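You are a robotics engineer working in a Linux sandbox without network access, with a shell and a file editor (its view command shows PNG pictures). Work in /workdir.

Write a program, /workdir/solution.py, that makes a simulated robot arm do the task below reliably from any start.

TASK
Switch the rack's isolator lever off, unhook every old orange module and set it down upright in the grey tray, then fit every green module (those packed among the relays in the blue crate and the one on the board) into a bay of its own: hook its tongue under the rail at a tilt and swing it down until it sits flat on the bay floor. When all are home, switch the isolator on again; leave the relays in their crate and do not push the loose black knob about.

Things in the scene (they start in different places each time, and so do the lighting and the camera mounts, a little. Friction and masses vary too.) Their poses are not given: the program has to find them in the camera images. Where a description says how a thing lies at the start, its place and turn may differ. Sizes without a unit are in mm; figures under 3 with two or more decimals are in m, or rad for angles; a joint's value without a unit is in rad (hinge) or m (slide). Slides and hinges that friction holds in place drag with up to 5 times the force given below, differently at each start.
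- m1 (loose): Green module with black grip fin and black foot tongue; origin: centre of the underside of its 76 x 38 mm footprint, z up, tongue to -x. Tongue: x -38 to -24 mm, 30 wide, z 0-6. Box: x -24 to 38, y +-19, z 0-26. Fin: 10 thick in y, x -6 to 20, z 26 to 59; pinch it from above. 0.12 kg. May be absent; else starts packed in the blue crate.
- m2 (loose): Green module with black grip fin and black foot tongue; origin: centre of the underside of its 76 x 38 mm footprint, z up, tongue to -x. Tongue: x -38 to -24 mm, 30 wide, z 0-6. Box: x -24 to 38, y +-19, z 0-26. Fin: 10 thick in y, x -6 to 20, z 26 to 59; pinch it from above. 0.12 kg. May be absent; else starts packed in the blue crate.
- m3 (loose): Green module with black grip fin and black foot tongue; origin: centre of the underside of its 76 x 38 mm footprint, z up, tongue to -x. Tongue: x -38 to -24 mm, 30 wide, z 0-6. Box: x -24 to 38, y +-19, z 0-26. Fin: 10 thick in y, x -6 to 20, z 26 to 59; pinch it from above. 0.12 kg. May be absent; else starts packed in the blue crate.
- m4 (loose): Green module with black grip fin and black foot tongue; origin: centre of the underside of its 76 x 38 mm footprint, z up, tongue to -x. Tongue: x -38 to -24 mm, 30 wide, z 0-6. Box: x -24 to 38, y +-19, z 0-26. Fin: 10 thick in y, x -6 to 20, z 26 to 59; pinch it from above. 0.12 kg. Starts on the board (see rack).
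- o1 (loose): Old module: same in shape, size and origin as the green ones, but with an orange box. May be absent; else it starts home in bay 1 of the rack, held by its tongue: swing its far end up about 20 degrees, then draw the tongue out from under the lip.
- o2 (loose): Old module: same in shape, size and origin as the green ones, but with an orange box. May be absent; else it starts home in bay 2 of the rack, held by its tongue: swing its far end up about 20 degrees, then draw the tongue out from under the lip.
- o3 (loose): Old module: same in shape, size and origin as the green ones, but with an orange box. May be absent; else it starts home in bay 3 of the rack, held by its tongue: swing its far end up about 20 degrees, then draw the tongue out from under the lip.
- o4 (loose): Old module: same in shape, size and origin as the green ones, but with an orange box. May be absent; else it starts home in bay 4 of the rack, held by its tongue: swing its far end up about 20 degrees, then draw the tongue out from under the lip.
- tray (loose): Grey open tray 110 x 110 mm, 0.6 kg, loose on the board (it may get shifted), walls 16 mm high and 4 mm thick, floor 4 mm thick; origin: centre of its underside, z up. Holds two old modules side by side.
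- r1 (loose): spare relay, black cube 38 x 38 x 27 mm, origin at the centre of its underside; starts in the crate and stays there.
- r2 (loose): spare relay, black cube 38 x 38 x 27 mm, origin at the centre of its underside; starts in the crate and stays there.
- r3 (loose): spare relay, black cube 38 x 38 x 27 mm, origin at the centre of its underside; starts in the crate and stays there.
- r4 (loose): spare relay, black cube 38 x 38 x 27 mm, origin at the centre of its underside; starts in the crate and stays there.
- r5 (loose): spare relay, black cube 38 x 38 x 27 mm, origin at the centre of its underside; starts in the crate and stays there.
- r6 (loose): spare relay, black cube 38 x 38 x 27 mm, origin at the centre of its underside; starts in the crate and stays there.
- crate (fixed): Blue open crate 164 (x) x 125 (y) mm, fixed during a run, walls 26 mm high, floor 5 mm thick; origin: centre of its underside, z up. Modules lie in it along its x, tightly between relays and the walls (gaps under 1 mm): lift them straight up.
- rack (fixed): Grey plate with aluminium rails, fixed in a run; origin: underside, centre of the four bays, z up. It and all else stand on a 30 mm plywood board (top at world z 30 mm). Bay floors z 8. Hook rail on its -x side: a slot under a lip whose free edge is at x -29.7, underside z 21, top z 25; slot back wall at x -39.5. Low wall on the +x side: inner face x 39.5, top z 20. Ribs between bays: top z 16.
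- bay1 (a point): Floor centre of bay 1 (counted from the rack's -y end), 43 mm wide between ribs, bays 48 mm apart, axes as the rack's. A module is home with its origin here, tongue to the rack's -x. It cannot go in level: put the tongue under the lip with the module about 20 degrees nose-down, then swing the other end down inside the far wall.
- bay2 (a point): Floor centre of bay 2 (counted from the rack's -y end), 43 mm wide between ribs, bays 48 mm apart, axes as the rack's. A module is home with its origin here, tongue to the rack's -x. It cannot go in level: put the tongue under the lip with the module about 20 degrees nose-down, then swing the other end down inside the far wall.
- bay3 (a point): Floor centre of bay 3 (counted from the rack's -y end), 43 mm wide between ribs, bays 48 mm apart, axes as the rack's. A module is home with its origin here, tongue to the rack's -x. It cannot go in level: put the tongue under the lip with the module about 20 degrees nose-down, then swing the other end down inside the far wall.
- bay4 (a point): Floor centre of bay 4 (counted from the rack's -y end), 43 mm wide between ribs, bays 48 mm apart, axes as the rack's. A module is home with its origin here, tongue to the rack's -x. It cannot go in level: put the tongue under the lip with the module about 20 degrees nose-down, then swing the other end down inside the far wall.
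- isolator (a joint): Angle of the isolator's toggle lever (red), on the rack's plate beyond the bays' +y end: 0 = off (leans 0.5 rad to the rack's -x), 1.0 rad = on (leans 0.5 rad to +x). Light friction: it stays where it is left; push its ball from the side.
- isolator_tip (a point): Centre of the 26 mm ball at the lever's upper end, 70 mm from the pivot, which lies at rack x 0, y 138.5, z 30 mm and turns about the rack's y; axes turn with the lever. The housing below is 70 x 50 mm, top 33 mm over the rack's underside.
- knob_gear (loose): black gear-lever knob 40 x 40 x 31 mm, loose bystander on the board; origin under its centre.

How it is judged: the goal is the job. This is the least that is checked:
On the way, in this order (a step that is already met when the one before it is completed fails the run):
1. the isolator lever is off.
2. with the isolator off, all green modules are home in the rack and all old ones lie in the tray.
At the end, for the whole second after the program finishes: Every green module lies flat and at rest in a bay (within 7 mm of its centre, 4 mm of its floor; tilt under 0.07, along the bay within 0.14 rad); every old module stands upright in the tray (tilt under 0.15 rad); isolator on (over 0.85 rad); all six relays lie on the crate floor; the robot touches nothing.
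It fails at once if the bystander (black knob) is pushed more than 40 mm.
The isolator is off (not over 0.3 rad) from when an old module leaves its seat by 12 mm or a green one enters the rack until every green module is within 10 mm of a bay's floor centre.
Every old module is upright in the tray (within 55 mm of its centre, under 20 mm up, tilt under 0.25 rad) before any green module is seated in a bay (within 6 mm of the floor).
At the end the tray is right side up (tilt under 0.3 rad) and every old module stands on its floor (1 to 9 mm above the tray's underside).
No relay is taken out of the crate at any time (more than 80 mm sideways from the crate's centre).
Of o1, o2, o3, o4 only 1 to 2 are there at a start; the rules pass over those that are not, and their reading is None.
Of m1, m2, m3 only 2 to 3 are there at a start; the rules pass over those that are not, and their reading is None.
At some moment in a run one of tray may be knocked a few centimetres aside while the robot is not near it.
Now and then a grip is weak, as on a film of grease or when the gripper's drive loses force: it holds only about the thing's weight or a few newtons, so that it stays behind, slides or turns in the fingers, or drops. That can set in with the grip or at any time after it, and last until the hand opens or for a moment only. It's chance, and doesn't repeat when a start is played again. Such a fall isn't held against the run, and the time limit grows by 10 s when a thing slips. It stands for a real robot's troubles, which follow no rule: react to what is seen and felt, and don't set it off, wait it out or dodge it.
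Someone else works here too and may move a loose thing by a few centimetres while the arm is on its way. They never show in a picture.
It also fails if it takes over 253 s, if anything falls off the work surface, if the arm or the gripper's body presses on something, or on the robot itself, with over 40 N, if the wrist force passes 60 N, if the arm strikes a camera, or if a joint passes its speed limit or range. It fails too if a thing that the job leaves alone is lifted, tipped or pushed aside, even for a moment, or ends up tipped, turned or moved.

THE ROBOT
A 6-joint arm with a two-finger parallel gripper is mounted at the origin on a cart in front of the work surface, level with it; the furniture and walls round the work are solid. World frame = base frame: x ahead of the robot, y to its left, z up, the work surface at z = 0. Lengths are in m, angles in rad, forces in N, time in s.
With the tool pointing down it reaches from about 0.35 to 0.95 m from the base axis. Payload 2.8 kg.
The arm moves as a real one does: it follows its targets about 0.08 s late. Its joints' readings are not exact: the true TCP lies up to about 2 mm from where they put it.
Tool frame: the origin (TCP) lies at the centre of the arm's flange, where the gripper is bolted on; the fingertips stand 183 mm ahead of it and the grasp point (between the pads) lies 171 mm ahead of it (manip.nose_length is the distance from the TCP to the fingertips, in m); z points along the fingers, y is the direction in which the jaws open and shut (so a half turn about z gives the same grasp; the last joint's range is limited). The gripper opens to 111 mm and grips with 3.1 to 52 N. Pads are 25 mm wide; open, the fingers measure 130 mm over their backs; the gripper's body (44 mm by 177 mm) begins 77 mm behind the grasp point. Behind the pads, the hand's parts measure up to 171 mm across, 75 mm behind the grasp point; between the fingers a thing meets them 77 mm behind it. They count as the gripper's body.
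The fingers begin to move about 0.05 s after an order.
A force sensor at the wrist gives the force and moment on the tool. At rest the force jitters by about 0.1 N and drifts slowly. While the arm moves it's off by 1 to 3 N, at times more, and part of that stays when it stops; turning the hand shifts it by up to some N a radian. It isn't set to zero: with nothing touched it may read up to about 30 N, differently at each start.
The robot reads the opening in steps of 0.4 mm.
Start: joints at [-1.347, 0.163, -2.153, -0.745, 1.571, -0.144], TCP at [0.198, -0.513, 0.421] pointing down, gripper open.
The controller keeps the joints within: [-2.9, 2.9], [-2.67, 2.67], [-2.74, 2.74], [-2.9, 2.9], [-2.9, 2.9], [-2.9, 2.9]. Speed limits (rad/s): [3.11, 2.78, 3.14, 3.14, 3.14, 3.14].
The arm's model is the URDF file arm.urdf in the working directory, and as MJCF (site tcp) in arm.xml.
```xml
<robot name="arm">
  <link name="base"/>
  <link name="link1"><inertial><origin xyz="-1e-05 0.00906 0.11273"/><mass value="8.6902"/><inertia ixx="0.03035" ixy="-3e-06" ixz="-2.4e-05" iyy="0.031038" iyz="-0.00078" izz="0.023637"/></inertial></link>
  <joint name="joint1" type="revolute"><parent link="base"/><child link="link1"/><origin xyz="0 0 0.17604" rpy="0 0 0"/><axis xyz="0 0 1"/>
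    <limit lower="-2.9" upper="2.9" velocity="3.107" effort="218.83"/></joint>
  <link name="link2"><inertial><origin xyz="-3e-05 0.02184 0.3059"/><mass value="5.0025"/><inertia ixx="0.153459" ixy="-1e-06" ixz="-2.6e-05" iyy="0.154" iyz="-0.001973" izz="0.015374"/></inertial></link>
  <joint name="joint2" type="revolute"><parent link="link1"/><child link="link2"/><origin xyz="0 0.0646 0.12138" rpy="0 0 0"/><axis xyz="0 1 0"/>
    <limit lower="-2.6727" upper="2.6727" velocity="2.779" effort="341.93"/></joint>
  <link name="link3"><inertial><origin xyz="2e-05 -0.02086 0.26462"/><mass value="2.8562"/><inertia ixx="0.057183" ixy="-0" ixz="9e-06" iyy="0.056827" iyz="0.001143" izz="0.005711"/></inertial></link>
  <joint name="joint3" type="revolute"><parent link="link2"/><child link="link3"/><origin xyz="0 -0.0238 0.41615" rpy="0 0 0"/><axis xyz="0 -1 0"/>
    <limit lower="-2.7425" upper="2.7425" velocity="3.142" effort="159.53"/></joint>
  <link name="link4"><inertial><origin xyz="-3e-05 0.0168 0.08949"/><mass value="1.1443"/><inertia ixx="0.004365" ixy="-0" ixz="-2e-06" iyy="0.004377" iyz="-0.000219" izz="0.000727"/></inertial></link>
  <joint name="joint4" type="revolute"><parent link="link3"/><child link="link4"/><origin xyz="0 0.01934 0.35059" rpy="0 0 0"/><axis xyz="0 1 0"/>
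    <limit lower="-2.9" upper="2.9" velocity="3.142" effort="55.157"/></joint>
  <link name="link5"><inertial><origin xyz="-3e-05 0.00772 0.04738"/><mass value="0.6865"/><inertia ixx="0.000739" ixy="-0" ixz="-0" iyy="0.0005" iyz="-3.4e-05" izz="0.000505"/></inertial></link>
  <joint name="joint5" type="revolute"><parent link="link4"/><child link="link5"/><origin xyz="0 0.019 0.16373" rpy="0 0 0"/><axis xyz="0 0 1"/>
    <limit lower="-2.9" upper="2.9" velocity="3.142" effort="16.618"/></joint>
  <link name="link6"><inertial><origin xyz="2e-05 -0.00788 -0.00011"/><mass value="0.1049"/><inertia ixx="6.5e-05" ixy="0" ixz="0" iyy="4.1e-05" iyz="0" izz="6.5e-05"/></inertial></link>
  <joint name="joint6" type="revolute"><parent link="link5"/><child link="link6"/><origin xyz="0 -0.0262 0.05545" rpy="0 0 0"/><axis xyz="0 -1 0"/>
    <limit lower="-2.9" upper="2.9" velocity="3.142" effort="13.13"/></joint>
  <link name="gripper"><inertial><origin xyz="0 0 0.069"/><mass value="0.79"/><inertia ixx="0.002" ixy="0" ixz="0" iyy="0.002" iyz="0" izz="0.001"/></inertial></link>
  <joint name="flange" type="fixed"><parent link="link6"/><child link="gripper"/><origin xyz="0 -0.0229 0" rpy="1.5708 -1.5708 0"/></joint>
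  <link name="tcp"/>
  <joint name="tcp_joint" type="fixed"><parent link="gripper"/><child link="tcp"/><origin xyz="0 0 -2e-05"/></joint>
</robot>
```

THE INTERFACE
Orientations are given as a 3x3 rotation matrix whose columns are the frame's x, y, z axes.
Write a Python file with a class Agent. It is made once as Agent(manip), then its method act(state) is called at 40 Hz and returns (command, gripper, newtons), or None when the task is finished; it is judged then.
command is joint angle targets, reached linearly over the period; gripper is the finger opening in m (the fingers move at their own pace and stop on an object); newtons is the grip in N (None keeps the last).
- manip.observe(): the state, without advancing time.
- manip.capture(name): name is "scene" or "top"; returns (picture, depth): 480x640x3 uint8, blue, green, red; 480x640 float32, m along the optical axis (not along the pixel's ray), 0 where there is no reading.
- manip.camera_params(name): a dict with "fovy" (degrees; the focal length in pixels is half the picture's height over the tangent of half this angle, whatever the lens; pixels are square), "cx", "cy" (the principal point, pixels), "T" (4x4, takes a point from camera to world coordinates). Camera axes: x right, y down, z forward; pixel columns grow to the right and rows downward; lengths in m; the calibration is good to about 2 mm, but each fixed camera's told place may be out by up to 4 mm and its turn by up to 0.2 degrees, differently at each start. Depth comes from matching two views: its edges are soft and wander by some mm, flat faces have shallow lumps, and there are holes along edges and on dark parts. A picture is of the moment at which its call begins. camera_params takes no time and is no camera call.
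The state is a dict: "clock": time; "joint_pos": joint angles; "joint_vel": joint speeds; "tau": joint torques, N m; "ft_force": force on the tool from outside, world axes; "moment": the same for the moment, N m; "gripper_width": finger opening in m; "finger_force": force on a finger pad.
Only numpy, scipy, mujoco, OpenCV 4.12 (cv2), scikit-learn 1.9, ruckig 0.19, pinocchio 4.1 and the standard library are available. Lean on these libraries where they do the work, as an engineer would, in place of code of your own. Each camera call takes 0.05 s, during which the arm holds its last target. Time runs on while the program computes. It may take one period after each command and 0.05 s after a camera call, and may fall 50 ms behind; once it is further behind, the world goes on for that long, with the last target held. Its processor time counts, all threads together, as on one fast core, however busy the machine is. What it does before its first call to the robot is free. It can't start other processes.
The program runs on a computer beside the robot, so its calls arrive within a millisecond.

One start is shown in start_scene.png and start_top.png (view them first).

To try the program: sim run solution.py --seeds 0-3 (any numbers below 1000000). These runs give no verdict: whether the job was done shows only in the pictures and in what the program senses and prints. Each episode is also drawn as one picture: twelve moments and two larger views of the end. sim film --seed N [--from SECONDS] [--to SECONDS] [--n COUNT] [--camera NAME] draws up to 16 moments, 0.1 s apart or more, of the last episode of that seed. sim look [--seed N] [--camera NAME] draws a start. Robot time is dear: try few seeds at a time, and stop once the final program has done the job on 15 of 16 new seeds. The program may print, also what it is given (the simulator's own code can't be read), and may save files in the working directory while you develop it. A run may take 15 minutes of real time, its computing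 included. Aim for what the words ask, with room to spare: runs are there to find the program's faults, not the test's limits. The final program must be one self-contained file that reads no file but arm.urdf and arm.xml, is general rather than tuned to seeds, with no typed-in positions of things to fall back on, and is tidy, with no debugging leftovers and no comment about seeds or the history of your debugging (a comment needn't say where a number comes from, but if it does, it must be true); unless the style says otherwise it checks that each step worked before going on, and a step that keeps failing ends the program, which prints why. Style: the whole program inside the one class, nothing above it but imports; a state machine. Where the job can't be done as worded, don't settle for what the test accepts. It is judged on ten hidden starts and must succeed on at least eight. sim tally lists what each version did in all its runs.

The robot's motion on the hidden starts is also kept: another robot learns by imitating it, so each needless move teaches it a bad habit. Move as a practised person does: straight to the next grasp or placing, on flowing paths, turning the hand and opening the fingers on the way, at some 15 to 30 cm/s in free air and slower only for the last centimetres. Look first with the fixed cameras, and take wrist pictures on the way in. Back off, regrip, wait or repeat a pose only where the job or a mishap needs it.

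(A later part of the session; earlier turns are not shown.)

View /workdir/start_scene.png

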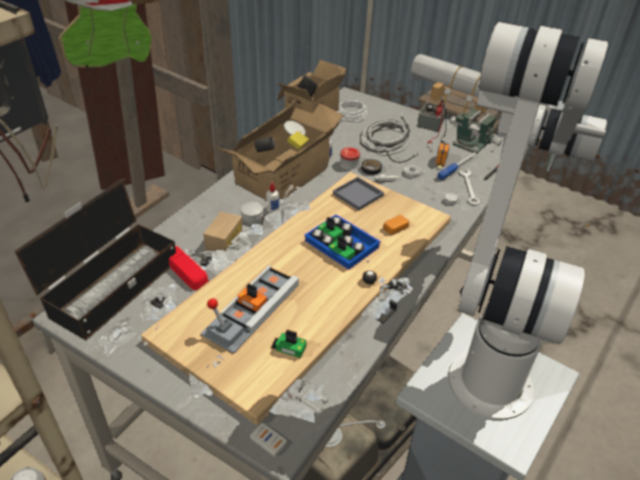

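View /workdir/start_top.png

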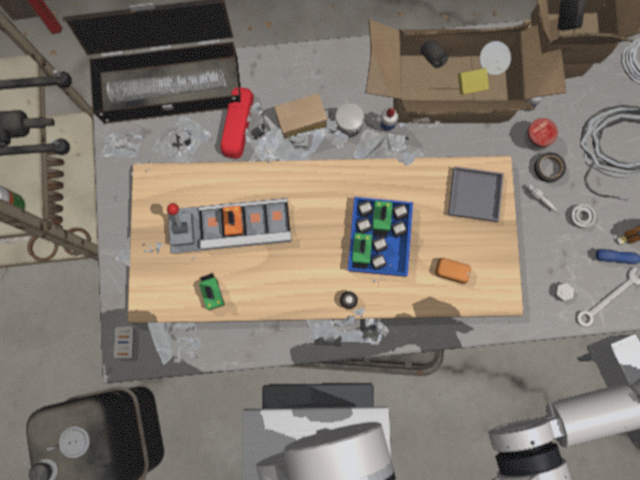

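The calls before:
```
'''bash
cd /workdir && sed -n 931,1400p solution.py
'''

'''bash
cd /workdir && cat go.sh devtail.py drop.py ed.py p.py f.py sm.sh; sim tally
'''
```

```text
                               pixel, self.BOARD_Z)
        self.bias = 0.4 * (other - self.rack[:3, 3])
        self.base[:3] -= self.bias

    def find_decoys(self, view):
        """Mask of what is orange in the top picture but is neither a module nor the rack."""
        rack = np.array([[-0.06, -0.11, 0], [0.06, 0.11, 0.04]])
        orange = (self.likeness(view.image, "orange") > 0.5) & ~self.cover(view, [(self.rack, rack)], (0, 0), (480, 640))
        patches = cv2.morphologyEx(orange.astype(np.uint8), cv2.MORPH_OPEN, np.ones((5, 5), np.uint8))
        return cv2.dilate(patches, np.ones((5, 5), np.uint8)) > 0

    def take_overview(self, views):
        """Keeps the top picture and the points that stand above the board, for planning after a mishap."""
        self.overview = views[0]
        points = np.concatenate([self.unproject(view, np.argwhere(view.depth > 0)[::2, ::-1]) for view in views])
        near = np.all(np.abs(points[:, :2] - self.board.mean(0)) < (0.4, 0.6), 1)
        self.cloud = points[near & (points[:, 2] > self.BOARD_Z + 0.008) & (points[:, 2] < 0.26)]

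    def lever_angle(self, view):
        """Angle of the lever, from the red pixels that lie on the ball's way; None if it is hidden."""
        area = self.window(view, self.apply(self.rack, self.ball(0.5)), 0.06)
        pixels = np.argwhere(self.likeness(area.image, "red") > 0.5)[:, ::-1] + area.corner
        angles = np.linspace(-0.1, 1.1, 61)
        balls = self.apply(self.rack, [self.ball(angle) for angle in angles])
        radius = self.BALL_RADIUS * view.camera.focal / np.linalg.norm(balls[30] - view.camera.pose[:3, 3])
        covered = np.linalg.norm(pixels[:, None] - self.project(view, balls), axis=2) < radius
        covered &= np.linalg.norm(self.unproject(view, pixels)[:, None] - balls, axis=2) < 0.03
        votes = covered.sum(0)
        return angles[votes >= 0.95 * votes.max()].mean() if votes.max() > 20 else None

    def fit_module(self, views, module, pose, freedom):
        """Refines the pose of a resting module by its upper edges, which nothing low can hide."""
        lowest = self.apply(pose, self.corners(self.BOX))[:, 2].min() + 0.019
        return self.refine(views, [(np.eye(4), self.shape(module.colour))], pose, freedom,
                           self.blockers(views[0], module), lowest)

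    def rests_at(self, view, module, pose):
        """Fits a module that should lie level near the pose; the share is 0 if it is seen to be tilted."""
        pitched = self.fit_module([view], module, pose, self.in_plane(pose))[0]
        pose, share = self.fit_module([view], module, pose, self.LEVEL[:2])
        return pose, share * (abs(pitched[2, 0]) < 0.09)

    def still_there(self, view, module):
        """Whether the module lies level on a floor, where it is thought to be."""
        if module.pose[2, 2] < 0.9999 or module.pose[2, 3] > self.BOARD_Z + self.BAY_FLOOR + 0.0001:
            return False
        pose, share = self.rests_at(view, module, module.pose)
        return share > 0.65 and np.abs(pose - module.pose).max() < 0.0035 and not self.in_place(module)

    def has_moved(self, view, module):
        """Finds a module again that someone has shifted on its level since the last look."""
        if module.pose[2, 2] < 0.998:
            return False
        pose, share = self.fit_module([view], module, module.pose, self.LEVEL)
        if share > 0.55 and np.abs(pose - module.pose)[:3, 3].max() < 0.004 and pose[:3, 0] @ module.pose[:3, 0] > 0.995:
            return False
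        parts = self.shape(module.colour)
        if self.in_crate(module.pose):
            parts = [(np.maximum(self.BOX, (-1, -1, 0.019)), module.colour), parts[1]]
        pose, score = self.search_level(view, parts, module.pose, 0.07, np.arange(-6, 7) * 0.13, module)
        pose, share = self.fit_module([view], module, pose, self.LEVEL)
        if score < 0.3 or share < 0.55:
            if module.tries:
                return False
            raise self.Mishap("the module is not where it was")
        module.pose = pose
        return True

    def check_grip(self, view):
        """Looks whether the held module has slid or turned in the fingers, and allows for it."""
        parts, pose, middle = self.shape(self.module.colour), view.hand @ self.grip, self.BOX.mean(0)
        things, blockers, freedom = [(np.eye(4), parts)], self.blockers(view, self.module), self.in_plane(view.hand)
        seen, share = self.refine([view], things, pose, freedom, blockers)
        if share < 0.65:
            jaws, centre, eye = view.hand[:3, 1], self.apply(pose, middle), view.camera.pose[:3, 3]
            poses = [self.turned(pose, middle, angle * jaws) for angle in np.arange(-6, 7) * 0.12]
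            scores, origin = self.match(view, parts, poses, 0.035, self.module)
            index, row, column = np.unravel_index(scores.argmax(), scores.shape)
            ray = self.unproject(view, origin + (column, row), 0) - eye
            found = self.shifted(poses[index], eye + ray * ((centre - eye) @ jaws) / (ray @ jaws) - centre)
            found, found_share = self.refine([view], things, found, freedom, blockers)
            if found_share > share + 0.1:
                seen, share = found, found_share
        change = np.linalg.inv(pose) @ seen
        along, _, up = self.apply(change, middle) - middle
        if share < 0.55 or up > -0.004 and abs(along) < 0.007 and abs(change[2, 0]) < 0.085:
            seen, share = self.refine([view], things, pose, freedom[:1], blockers)
        if share > 0.45:
            self.grip = np.linalg.inv(view.hand) @ seen

    def find_again(self, views):
        """Checks every module in both pictures and searches for those that are missing; True if all are found."""
        self.update_tray(views[0])
        missing = []
        for module in self.modules:
            pose, share = self.fit_module(views, module, module.pose, self.FREE)
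            change = np.abs(self.apply(pose, self.module_corners()) - self.apply(module.pose, self.module_corners()))
            in_view = all(self.window(view, module.pose[:3, 3], 0.04).free.mean() > 0.8 for view in views)
            if module is self.module and share > 0.8 and self.agreement(views, module, pose) > 0.35:
                self.take_pose(views, module, pose)
            elif module is self.module or in_view and (share < 0.55 or change.max() > 0.006):
                missing.append(module)
        while missing:
            module, pose = missing[0], self.search_free(views, missing)
            if pose is None and not module.done:
                return False
            if pose is not None:
                self.take_pose(views, module, pose)
            missing.pop(0)
        return True

    def take_pose(self, views, module, pose):
        module.pose = self.settled(views, module, pose)
        module.done = self.in_place(module)

    def agreement(self, views, module, pose, others=None):
        """How well the colours in the pictures agree with a module at this pose."""
        return np.mean([self.match(view, self.shape(module.colour), [pose], 0.003, module, others)[0].max()
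                        for view in views])

    def has_fin(self, views, pose):
        """Whether something dark stands where this pose puts the fin; other orange things have none."""
        fin = self.apply(pose, [(x, 0, z) for x in (0, 0.007, 0.014) for z in (0.046, 0.054)])
        sunk = self.inside(self.board, fin[0]) > 0 and fin[:, 2].min() < self.BOARD_Z - 0.003
        return not sunk and max(self.likeness(self.sample(view, fin[None]), "dark").mean() for view in views) > 0.7

    def settled(self, views, module, pose):
        """A module that is nearly level at the height of a floor rests on that floor."""
        floor = self.CRATE_FLOOR if self.in_crate(pose) else 0
        if np.linalg.norm(pose[:2, 3] - self.tray[:2, 3]) < 0.045:
            floor = self.TRAY_FLOOR
        if np.all(np.abs(self.apply(np.linalg.inv(self.rack), pose[:3, 3])[:2]) < (0.02, 0.1)):
            floor = self.BAY_FLOOR
        drop = self.BOARD_Z + floor - pose[2, 3]
        if pose[2, 2] < np.cos(0.08) or abs(drop) > 0.003:
            return pose
        return self.fit_module(views, module, self.levelled(self.shifted(pose, (0, 0, drop))), self.LEVEL)[0]

    def search_free(self, views, unknown):
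        """Pose of the first unknown module, which may lie any way up, from both cameras; None if nothing fits."""
        module = unknown[0]
        top, parts, middle = views[0], self.shape(module.colour), self.BOX.mean(0)
        known = [other for other in self.modules if all(other is not lost for lost in unknown)]
        hidden = self.cover(top, [(other.pose, self.BOX + [[-0.003], [0.003]]) for other in known], (0, 0), (480, 640))
        leans = [(pitch, roll) for pitch in (-0.4, 0, 0.4) for roll in (-0.45, 0, 0.45)]
        leans += [(pitch, roll) for pitch in (-0.3, 0, 0.3) for roll in (-1.57, -1.0, 1.0, 1.57)]
        leans += [(0, 2.1), (0, -2.1), (0, 2.75), (0, -2.75), (-1.57, 0), (-0.9, 0), (0.9, 0)]
        turns = [self.frame(yaw=yaw, pitch=pitch, roll=roll) for pitch, roll in leans
                 for yaw in np.radians(np.arange(0, 360, 15))]
        options = []
        for pixels in self.blobs(top, module.colour, 110, mask=~(hidden | self.decoys & (module.colour == "orange"))):
            spot = self.unproject(top, pixels.mean(0), self.BOARD_Z + 0.025)
            if np.linalg.norm(spot[:2] - self.board.mean(0)) > 0.55 or self.inside(self.board, spot) < -0.08:
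                continue
            poses = [self.shifted(turn, spot - self.apply(turn, middle)) for turn in turns]
            (above, origin), (beside, side_origin) = (self.match(view, parts, poses, reach, module, known)
                                                      for view, reach in zip(views, (0.02, 0.05)))
            row, column = np.unravel_index(above.reshape(len(poses), -1).argmax(1), above.shape[1:])
            centres = np.stack([self.unproject(top, origin + np.c_[column, row], z)
                                for z in self.BOARD_Z + np.arange(-0.02, 0.075, 0.003)], 1)
            seen = np.clip((self.project(views[1], centres) - side_origin).round().astype(int), 0,
                           np.array(beside.shape[:0:-1]) - 1)
            scores = above.max((1, 2))[:, None] + beside[np.arange(len(poses))[:, None], seen[..., 1], seen[..., 0]]
            options += [(scores[index].max(), self.shifted(poses[index], centres[index, scores[index].argmax()] - spot))
                        for index in np.argsort(-scores.max(1))[:10]]
        best, best_score = None, 1.1
        blockers = self.blockers(top, module, known)
        for _, pose in sorted(options, key=lambda option: -option[0])[:14]:
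            for _ in range(2):
                lowest = self.apply(pose, self.corners(self.BOX))[:, 2].min() + 0.008
                pose, share = self.refine(views, [(np.eye(4), parts)], pose, self.FREE, blockers, lowest)
            score = share + self.agreement(views, module, pose, known)
            if score > best_score and self.has_fin(views, pose):
                best, best_score = pose, score
        if best is not None and best[2, 2] > 0.7:
            best = self.right_way_round(top, best)
        return best

    # ------------------------------------------------------------------ pictures

    def look(self, name):
        if name not in self.cameras:
            told = self.manip.camera_params(name)
            self.cameras[name] = SimpleNamespace(pose=np.array(told["T"]), centre=np.array([told["cx"], told["cy"]]),
                                                 focal=240 / np.tan(np.radians(told["fovy"]) / 2))
        state = self.manip.observe()
        picture, depth = self.manip.capture(name)
        return SimpleNamespace(camera=self.cameras[name], image=picture.astype(np.float32), depth=depth,
                               hand=self.hand(state["joint_pos"]), width=state["gripper_width"])

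    @staticmethod
    def project(view, points):
        camera = view.camera
        local = (np.asarray(points) - camera.pose[:3, 3]) @ camera.pose[:3, :3]
        return local[..., :2] / local[..., 2:] * camera.focal + camera.centre

    @staticmethod
    def unproject(view, pixels, z=None):
        """World points of the pixels: on the level z, or else at their measured depth."""
        camera, pixels = view.camera, np.asarray(pixels)
        flat = (pixels - camera.centre) / camera.focal
        rays = np.concatenate([flat, np.ones_like(flat[..., :1])], -1) @ camera.pose[:3, :3].T
        reach = view.depth[pixels[..., 1], pixels[..., 0]] if z is None else (z - camera.pose[2, 3]) / rays[..., 2]
        return camera.pose[:3, 3] + rays * reach[..., None]

    def sample(self, view, points):
        return cv2.remap(view.image, self.project(view, points).astype(np.float32), None, cv2.INTER_LINEAR)

    @staticmethod
    def likeness(image, colour):
        """How much each pixel looks like the colour, from 0 to 1."""
        b, g, r = cv2.split(image)
        high = np.maximum(np.maximum(b, g), r)
        if colour == "green":
            value = ((g - np.maximum(r, b)) / (g + 20) - 0.06) / 0.10
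        elif colour == "orange":
            value = np.minimum(((r - b) / (r + 20) - 0.39) / 0.08, ((g - b) / (r + 20) - 0.05) / 0.06)
        elif colour == "red":
            value = np.minimum(((r - g) / (r + 20) - 0.35) / 0.1, (0.16 - (g - b) / (r + 20)) / 0.08)
        elif colour == "blue":
            value = ((b - np.maximum(g, r)) / (b + 20) - 0.15) / 0.1
        elif colour == "wood":
            value = ((r - b) / (r + 20) - 0.12) / 0.08
        elif colour == "grey":
            value = (0.2 - (high - np.minimum(np.minimum(b, g), r)) / (high + 20)) / 0.08
        else:
            value = (120 - high) / 30
        return np.clip(value, 0, 1)

    def blobs(self, view, colour, least, most=np.inf, within=None, mask=True):
        """Pixels of each patch of a colour, largest first."""
        patches = ((self.likeness(view.image, colour) > 0.5) & mask).astype(np.uint8)
        if within is not None:
            outline = self.project(view, np.c_[within[:, 0], np.full(len(within), self.BOARD_Z)])
            region = cv2.fillConvexPoly(np.zeros_like(patches), outline.astype(np.int32), 1)
            patches = cv2.morphologyEx(patches & region, cv2.MORPH_OPEN, np.ones((9, 9), np.uint8))
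        _, labels, stats, _ = cv2.connectedComponentsWithStats(patches, connectivity=4)
        for label in 1 + np.argsort(-stats[1:, 4]):
            left, top, width, height, area = stats[label]
            if least <= area <= most:
                yield np.argwhere(labels[top:top + height, left:left + width] == label)[:, ::-1] + (left, top)

    def footprint(self, view, colour, low, high):
        """Convex outline of the largest patch of a colour between two heights."""
        for pixels in self.blobs(view, colour, 200):
            height = self.unproject(view, pixels)[:, 2]
            level = (low < height) & (height < high)
            if level.mean() > 0.6:
                points = self.unproject(view, pixels[level], np.median(height[level]))
                return cv2.convexHull(points[:, :2].astype(np.float32))
        raise self.Failure(f"nothing {colour} is in view at the height of the board")

    def blockers(self, view, but=None, modules=None):
        """What may hide the thing looked for, as (pose, box, colour): the hand and the other modules."""
        boxes = [(view.hand, self.FINGER + (0, side * (view.width / 2 + 0.005), 0), None) for side in (-1, 1)]
        boxes.append((view.hand, self.PALM, None))
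        for module in self.modules if modules is None else modules:
            if module is not but:
                held = module is self.module and self.grip is not None
                boxes += [(view.hand @ self.grip if held else module.pose, *part)
                          for part in self.shape(module.colour)[:2]]
        return boxes

    def cover(self, view, boxes, corner, size):
        """Mask of the pixels that the boxes cover, in a picture that starts at the corner."""
        mask = np.zeros(size, np.uint8)
        for pose, box, *_ in boxes:
            outline = self.project(view, self.apply(pose, self.corners(box))) - corner
            cv2.fillConvexPoly(mask, cv2.convexHull((outline * 16).astype(np.int32)), 1, shift=4)
        return mask > 0

    def window(self, view, point, radius):
        """The part of a picture round a point: its pixels, those that the arm leaves free, and its corner."""
        camera = view.camera
        half = int(radius * camera.focal / ((point - camera.pose[:3, 3]) @ camera.pose[:3, 2]))
        u, v = np.clip(self.project(view, point).astype(int), 0, (639, 479))
        crop = np.s_[max(v - half, 0):v + half + 1, max(u - half, 0):u + half + 1]
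        corner = np.array([crop[1].start, crop[0].start])
        rows, columns = view.depth[crop].shape
        pixels = np.stack(np.meshgrid(np.arange(columns), np.arange(rows)), -1) + corner
        above = (self.unproject(view, pixels)[..., 2] > point[2] + 0.1) & (view.depth[crop] > 0)
        free = cv2.dilate(above.astype(np.uint8), np.ones((7, 7), np.uint8)) == 0
        return SimpleNamespace(image=view.image[crop], free=free, corner=corner)

    def match(self, view, parts, poses, reach, but=None, modules=None):
        """Slides the silhouette of each pose over the picture; the poses share the middle of the first part.

        Returns the scores by (pose, row, column), and the pixel where that middle lies for row and column 0.
        """
        main, colour = parts[0]
        centre = self.apply(poses[0], main.mean(0))
        size = np.linalg.norm(np.ptp(np.concatenate([box for box, _ in parts]), axis=0)) / 2 + 0.008
        small, area = self.window(view, centre, size), self.window(view, centre, size + reach)
        if but is not None or colour == "grey":
            area.free &= ~self.cover(view, self.blockers(view, but, modules), area.corner, area.free.shape)
        like = self.likeness(area.image, colour)
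        dark = (2 * self.likeness(area.image, "dark") * (1 - like) - 1) * area.free
        like = (2 * like - 1) * area.free
        scores = []
        for pose in poses:
            eye = self.apply(np.linalg.inv(pose), view.camera.pose[:3, 3])
            body = self.cover(view, [(pose, main)], small.corner, small.free.shape)
            black = np.zeros_like(body)
            for box, _ in parts[1:]:
                part = self.cover(view, [(pose, box)], small.corner, body.shape)
                in_front = np.any((box[0] >= main[1]) & (eye > main[1]) | (box[1] <= main[0]) & (eye < main[0]))
                black |= part if in_front else part & ~body
            body &= ~black
            rim = cv2.dilate(body.astype(np.uint8), np.ones((7, 7), np.uint8)) > 0
            weight = np.where(body, 1, rim * (-2.0 if colour == "grey" else -0.4)).astype(np.float32)
            score = cv2.matchTemplate(like, weight, cv2.TM_CCORR)
            if black.any():
                score += 0.5 * cv2.matchTemplate(dark, black.astype(np.float32), cv2.TM_CCORR)
            scores.append(score / (np.abs(weight).sum() + 0.5 * black.sum()))
        return np.array(scores), self.project(view, centre) + area.corner - small.corner

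    def search_level(self, view, parts, pose, reach, turns, but=None):
        """Best pose on the same level as the given one, and its score."""
        middle = parts[0][0].mean(0)
        poses = [self.turned(pose, middle, (0, 0, turn)) for turn in turns]
        scores, origin = self.match(view, parts, poses, reach, but)
        index, row, column = np.unravel_index(scores.argmax(), scores.shape)
        centre = self.apply(pose, middle)
        return self.shifted(poses[index], self.unproject(view, origin + (column, row), centre[2]) - centre), scores.max()

    def outline(self, view, pose, parts, blockers, lowest):
        """Visible points on the parts' edges: place in the thing's frame, inward normal in the picture, channel."""
        eye = view.camera.pose[:3, 3]
        local_eye = self.apply(np.linalg.inv(pose), eye)
        points, tangents, insides, channels = [], [], [], []
        for (box, colour), along, sides in itertools.product(parts, range(3), itertools.product((0, 1), repeat=2)):
            across = [(along + 1) % 3, (along + 2) % 3]
            signs = 2 * np.array(sides) - 1
            facing = signs * (local_eye[across] - box[sides, across]) > 0
            rise = signs * pose[2, across]
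            count = int((box[1, along] - box[0, along]) / 0.004)
            if count == 0 or not facing.any():
                continue
            if not facing.all():
                face, channel = facing.argmax(), self.CHANNEL[colour]
            elif colour in ("green", "orange") and abs(rise[0] - rise[1]) > 0.6:
                face, channel = rise.argmax(), self.CREASE
            else:
                continue
            edge = np.zeros((count, 3))
            edge[:, across] = box[sides, across]
            edge[:, along] = np.linspace(box[0, along], box[1, along], count + 2)[1:-1]
            points.append(edge)
            tangents += [np.eye(3)[along]] * count
            insides += [-signs[1 - face] * np.eye(3)[across[1 - face]]] * count
            channels += [channel] * count
        points = np.concatenate(points)
        world = self.apply(pose, points)
        pixels, ahead, inside = (self.project(view, self.apply(pose, points + 0.001 * np.array(step)))
                                 for step in (0, tangents, insides))
        normals = (ahead - pixels)[:, ::-1] * (1, -1)
        normals *= (np.sign(np.sum(normals * (inside - pixels), 1)) / np.linalg.norm(normals, axis=1))[:, None]
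        keep = world[:, 2] > lowest
        coloured = np.all(np.array(channels) == self.CHANNEL[parts[0][1]], 1)
        for place, box, colour in [(pose, box, None) for box, _ in parts] + list(blockers):
            nearest = np.where(coloured & (colour == parts[0][1]), -1, 0)  # no edge shows against the same colour
            inverse = np.linalg.inv(place)
            start = self.apply(inverse, world)
            crossings = ((box + [[1e-5], [-1e-5]])[:, None] - start) / (self.apply(inverse, eye) - start + 1e-12)
            keep &= np.maximum(crossings.min(0).max(1), nearest) > crossings.max(0).min(1)
        area = self.window(view, world.mean(0), np.ptp(world, axis=0).max() * 0.8)
        column, row = np.clip((pixels - area.corner).astype(int), 0, np.array(area.free.shape[::-1]) - 1).T
        keep &= area.free[row, column]
        return points[keep], normals[keep], np.array(channels)[keep]

    def refine(self, views, things, pose, freedom, blockers=(), lowest=-np.inf, pivot=None):
        """Fits the outlines of rigidly joined things, each an (offset, parts), to the edges in the pictures.

        Returns the pose and the share of the visible outline that lies on an edge.
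        """
        pivot = self.apply(pose, self.BOX.mean(0)) if pivot is None else pivot
        outlines = []
        for view, (offset, parts) in itertools.product(views, things):
            points, normals, channels = self.outline(view, pose @ offset, parts, blockers, lowest)
            if len(points) >= 12:
                outlines.append((view, self.apply(offset, points), normals, channels))
        if not outlines:
            return pose, 0.0
        total = np.zeros(len(freedom))
        for span in (3.0, 2.0, 1.2, 0.8, 0.8):
            rows, misses, weights = [], [], []
            for view, points, normals, channels in outlines:
                world = self.apply(pose, points)
                pixels = self.project(view, world)
                miss, contrast = self.nearest_edge(view, pixels, normals, channels, span)
                motions = freedom[:, None, :3] + np.cross(freedom[:, None, 3:], world - pivot)
                rows.append(np.sum((self.project(view, world + 0.01 * motions) - pixels) * normals, -1).T / 0.01)
                misses.append(miss)
                weights.append(np.clip(contrast / 8 - 0.4, 0, 1) / (1 + (2 * miss / span) ** 2))
            rows, misses, weights = (np.concatenate(part) for part in (rows, misses, weights))
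            step = np.linalg.solve(rows.T * weights @ rows + np.eye(len(freedom)), rows.T * weights @ misses - total)
            total += step
            own_pivot = self.apply(np.linalg.inv(pose), pivot)
            pose = self.shifted(self.turned(pose, own_pivot, step @ freedom[:, 3:]), step @ freedom[:, :3])
        rims = np.concatenate([np.any(channels != self.CREASE, 1) for *_, channels in outlines])
        return pose, np.sum(weights > 0.15) / max(np.sum(rims | (weights > 0.15)), 1)

    def nearest_edge(self, view, pixels, normals, channels, span):
        """Distance in pixels along each normal to where the channel rises most, and how steeply it rises.

        The pictures are blurred in linear light, so edges are placed after undoing the gamma.
        """
        steps = np.arange(-6, 6.1, 0.5)
        spots = (pixels[:, None] + steps[:, None] * normals[:, None]).astype(np.float32)
        light = (cv2.remap(view.image, spots, None, cv2.INTER_LINEAR) + 1) ** self.GAMMA
        light *= light.mean((1, 2), keepdims=True) ** (1 / self.GAMMA - 1) / self.GAMMA
        profile = np.sum(light * channels[:, None], -1)
        slope = (profile[:, 3:] - profile[:, :-3]) / 1.5
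        places = (steps[3:] + steps[:-3]) / 2
        peaks = (slope[:, 1:-1] >= slope[:, :-2]) & (slope[:, 1:-1] > slope[:, 2:])
        best = np.argmax(peaks * slope[:, 1:-1] * np.exp(-(places[1:-1] / (span + 0.5)) ** 2 / 2), 1)
        index = np.arange(len(best))
        before, top, after = (slope[index, best + shift] for shift in range(3))
        miss = places[best + 1] + 0.25 * (after - before) / np.maximum(2 * top - before - after, 1e-6)
        return np.clip(miss, -6, 6), top * peaks[index, best]
```

```text
#!/bin/bash
cd /workdir; mkdir -p logs; cat solution.py devtail.py $2 > dev.py; sim run dev.py --seeds $1


import pickle, sys, time, traceback, os
Base = Agent
class Agent(Base):
    def __init__(s, manip):
        super().__init__(manip); s.log=[]; s.pics=[]; s.notes=[]
    def note(s,*a):
        s.notes.append('%.2f '%s.state['clock']+' '.join(str(np.round(x,3)) if isinstance(x,(float,np.floating,np.ndarray)) else str(x) for x in a))
    def stack(s):
        g=s.machine; n=[]
        while g is not None and g.gi_frame is not None: n.append(g.gi_code.co_name); g=g.gi_yieldfrom
        return '/'.join(x for x in n[1:] if x not in('tick','until'))
    def crowding(s,h,w):
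        r=super().crowding(h,w)
        if sys._getframe(1).f_code.co_name!='parking_place': s.note('   crowd',sys._getframe(1).f_code.co_name,r)
        return r
    def dump(s):
        key=int(abs(s.manip.camera_params('top')['T'][0][3])*1e6)
        open('logs/%d.txt'%key,'w').write('\n'.join(s.notes)+'\n')
    def act(s, st):
        if len(s.log)%20==5: s.dump()
        t=time.process_time()
        try: r=super().act(st)
        except Exception: traceback.print_exc(file=sys.stdout); r=None
        s.log.append(dict(st=st,cmd=None if r is None else r[0],meant=s.vector(s.hand(s.servo_reference()[0][1])),name=s.stack(),hand=s.vector(s.hand()),sp=s.setpoint(),tare=s.tare.copy(),cpu=time.process_time()-t,w=s.width))
        if r is None:
            key=int(abs(s.manip.camera_params('top')['T'][0][3])*1e6)
            print('key',key,'done',[m.done for m in s.modules],'tries',[m.tries for m in s.modules],'lever',s.lever,'bias',(s.bias*1e3).round(1))
            os.makedirs('logs/%d'%key,exist_ok=True)
            for i,p in enumerate(s.pics):
                np.savez('logs/%d/%d.npz'%(key,i),im=p.pop('im'),depth=p.pop('depth').astype(np.float16)); p['file']='logs/%d/%d.npz'%(key,i)
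            pickle.dump(dict(log=s.log,pics=s.pics,notes=s.notes,params={n:s.manip.camera_params(n) for n in('top','scene')}),open('logs/%d.pkl'%key,'wb'))
            open('logs/%d.txt'%key,'w').write('\n'.join(s.notes)+'\n')
        return r
    def look(s,name):
        v=s.lastv=super().look(name); import copy
        s.pics.append(dict(name=name,t=s.state['clock'],by=sys._getframe(1).f_code.co_name,im=v.image.astype(np.uint8),depth=v.depth,hand=v.hand,vel=s.state['joint_vel'],joints=s.state['joint_pos'],width=v.width,cams=copy.deepcopy(s.cameras),modules=copy.deepcopy(s.modules),grip=s.grip,cur=[m is s.module for m in s.modules],rack=s.rack,tray=s.tray,crate=s.crate,board=s.board,bias=s.bias.copy()))
        s.note('LOOK',len(s.pics)-1,name,s.pics[-1]['by']); return v
    def refine(s,views,things,pose,fr,*a,**k):
        p,sh=super().refine(views,things,pose,fr,*a,**k); f=sys._getframe(1); n=f.f_code.co_name
        if n=='fit_module': n=f.f_back.f_code.co_name
        if n!='search_free':
            c=np.linalg.inv(pose)@p; s.note('  refine',n,'d',(c[:3,3]*1e3).round(1),Rotation.from_matrix(c[:3,:3]).as_rotvec(),'share',sh)
        return p,sh
    def search_level(s,v,parts,pose,*a):
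        p,sc=super().search_level(v,parts,pose,*a); s.note('  search',parts[0][1],((p-pose)[:3,3]*1e3).round(1),sc); return p,sc
    def search_free(s,*a):
        p=super().search_free(*a); s.note('  FREE',None if p is None else s.vector(p)); return p
    def calibrate(s,d):
        b=s.bias.copy(); super().calibrate(d); s.note('CAL',b*1e3,s.bias*1e3)
    def lower(s,p):
        h=yield from super().lower(p); s.note('LOWER',h*1e3); return h
    def feel(s,t,d,*a):
        r=yield from super().feel(t,d,*a)
        s.note('FEEL',r,d, s.tip(s.module.bay,s.hand()@s.grip)*1e3 if s.module is not None and s.module.colour=='green' and s.module.bay is not None else ''); return r
    def lever_angle(s,v):
        r=super().lever_angle(v); s.note('LEVER',r); return r
    def in_place(s,m):
        r=super().in_place(m)
        if sys._getframe(1).f_code.co_name=='check' and m.colour=='green':
            p,sh=Base.refine(s,[s.lastv],[(np.eye(4),s.shape('green'))],s.bay(m.bay),s.LEVEL[:2],s.blockers(s.lastv,m),.057); s.note('INBAY',r,(np.linalg.inv(s.bay(m.bay))@p)[:2,3]*1e3,sh)
        return r
    def agreement(s,*a):
        r=super().agreement(*a); s.note('   agree',r); return r
    def check_grip(s,v):
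        super().check_grip(v); s.note('GRIP2',s.grip[:3,3]*1e3,s.grip[2,0])

Dev = Agent
class Agent(Dev):
    rng=None
    def act(s, st):
        r=super().act(st)
        if r is None: return r
        if s.rng is None:
            s.rng=np.random.default_rng(int(abs(s.manip.camera_params('top')['T'][0][3])*1e6)+SALT); s.plan={}; s.drop=0
            idx=[0]+list(s.rng.choice(np.arange(1,len(s.modules)),2,replace=False))
            for i in idx: s.plan[int(i)]=s.rng.uniform(.02,.95)
        if s.grip is not None and s.log[-1]['name'].endswith('/travel') and 'park' not in s.log[-1]['name']:
            i=[m is s.module for m in s.modules].index(True)
            if i in s.plan and s.moves and np.linalg.norm(s.moves[-1].delta[:2])>.03 and s.moves[-1].progress>s.plan[i]:
                del s.plan[i]; s.drop=7; print('%.1f forced drop of'%st['clock'],i,s.hand()[:3,3].round(3))
        if s.drop:
            s.drop-=1; return r[0],.013,r[2]
        return r
SALT=0
import sys
def edit(pairs,f='solution.py'):
    s=open(f).read()
    for a,b in pairs:
        if s.count(a)!=1: print('MISMATCH',s.count(a),a[:70]); continue
        s=s.replace(a,b)
    open(f,'w').write(s)
def between(a,b,new,f='solution.py'):
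    s=open(f).read(); i=s.index(a); j=s.index(b,i); open(f,'w').write(s[:i]+new+s[j:])
import pickle,sys,numpy as np,cv2
from solution import *
def agent(p):
    if 'file' in p: p.update(np.load(p['file']))
    a=Agent(None); a.cameras=p['cams']; a.modules=p['modules']; a.grip=p['grip']; a.rack=p['rack']; a.tray=p['tray']; a.crate=p['crate']; a.board=p['board']; a.bias=p['bias']
    a.module=next((m for m,c in zip(a.modules,p['cur']) if c),None)
    v=SimpleNamespace(camera=p['cams'][p['name']],image=p['im'].astype(np.float32),depth=p['depth'].astype(np.float32),hand=p['hand'],joints=p['joints'],width=p['width'])
    return a,v
def tile(a,v,pose,txt,parts=None,z=5):
    im=cv2.resize(v.image.astype(np.uint8),None,fx=z,fy=z,interpolation=cv2.INTER_CUBIC)
    pts,n,c=a.outline(v,pose,parts or a.shape(a.module.colour),a.blockers(v,a.module),0)
    for u in (a.project(v,a.apply(pose,pts))+.5)*z: cv2.circle(im,tuple(u.astype(int)),1,(255,0,255),-1)
    u=(a.project(v,pose[:3,3]+(0,0,.035))*z).astype(int); t=cv2.getRectSubPix(im,(400,400),(float(u[0]),float(u[1])))
    cv2.putText(t,txt,(3,15),0,.55,(0,0,255),2); return t
def sheet(ims,n=4):
    while len(ims)%n: ims.append(ims[0]*0)
    cv2.imwrite('o.png',np.vstack([np.hstack(ims[i:i+n]) for i in range(0,len(ims),n)]))
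if __name__=='__main__':
    d=pickle.load(open('logs/%s.pkl'%sys.argv[1],'rb')); ims=[]
    for i in map(int,sys.argv[2:]):
        p=d['pics'][i]; a,v=agent(p)
        ims.append(tile(a,v,v.hand@a.grip if a.grip is not None else a.module.pose,'%d %s %.1f'%(i,p['by'],p['t'])))
    sheet(ims)
import pickle,sys,numpy as np
d=pickle.load(open('logs/%s.pkl'%sys.argv[1],'rb')); a,b=map(float,sys.argv[2:4]); k=int(sys.argv[4]) if len(sys.argv)>4 else 1
np.set_printoptions(suppress=True,linewidth=200)
for l in d['log'][::k]:
    s=l['st']
    if a<=s['clock']<=b: print('%.2f %-22s'%(s['clock'],l['name']),(l['hand'][:3]*1e3).round(1),'p%.3f'%l['hand'][4],'e',((l['meant']-l['hand'])[:3]*1e3).round(1),'F',(s['ft_force']-l['tare']).round(1),'w%.1f f%.1f'%(s['gripper_width']*1e3,s['finger_force']))
for f in $(ls -t logs/*.txt | head -$1); do echo == $f; grep -E 'CAL|LOWER|FEEL True.*\[.*\[|INBAY|GRIP2|LEVER|FREE' $f | grep -v '0. -1.\] ' | awk '{printf "%s; ", $0} /INBAY|LEVER/{print ""}' | sed 's/  */ /g'; done
version 1, cap.py: 2 runs, on seeds 0-1; peak wrist force 0 N, highest fall 0 mm, largest shift of a thing to be left alone 0 mm
version 2, cap.py: 12 runs, on seeds 2-13; peak wrist force 0 N, highest fall 0 mm, largest shift of a thing to be left alone 0 mm
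version 3, probe.py: 1 runs, on seeds 0; peak wrist force 1 N, highest fall 0 mm, largest shift of a thing to be left alone 0 mm
version 4, dev.py: 1 runs, on seeds 0; peak wrist force 23 N, highest fall 4 mm, largest shift of a thing to be left alone 0 mm
version 5, dev.py: 2 runs, on seeds 0-1; peak wrist force 32 N, highest fall 0 mm, largest shift of a thing to be left alone 0 mm
version 6, dev.py: 4 runs, on seeds 2-5; peak wrist force 16 N, highest fall 1 mm, largest shift of a thing to be left alone 0 mm
version 7, dev.py: 4 runs, on seeds 4-7; peak wrist force 20 N, highest fall 4 mm, largest shift of a thing to be left alone 0 mm
version 8, dev.py: 4 runs, on seeds 8-11; peak wrist force 67 N, highest fall 62 mm, largest shift of a thing to be left alone 0 mm
version 9, dev.py: 3 runs, on seeds 8-10; peak wrist force 20 N, highest fall 71 mm, largest shift of a thing to be left alone 0 mm
version 10, dev.py: 4 runs, on seeds 9,12-14; peak wrist force 63 N, highest fall 53 mm, largest shift of a thing to be left alone 0 mm
The program as it stands hasn't run.
```

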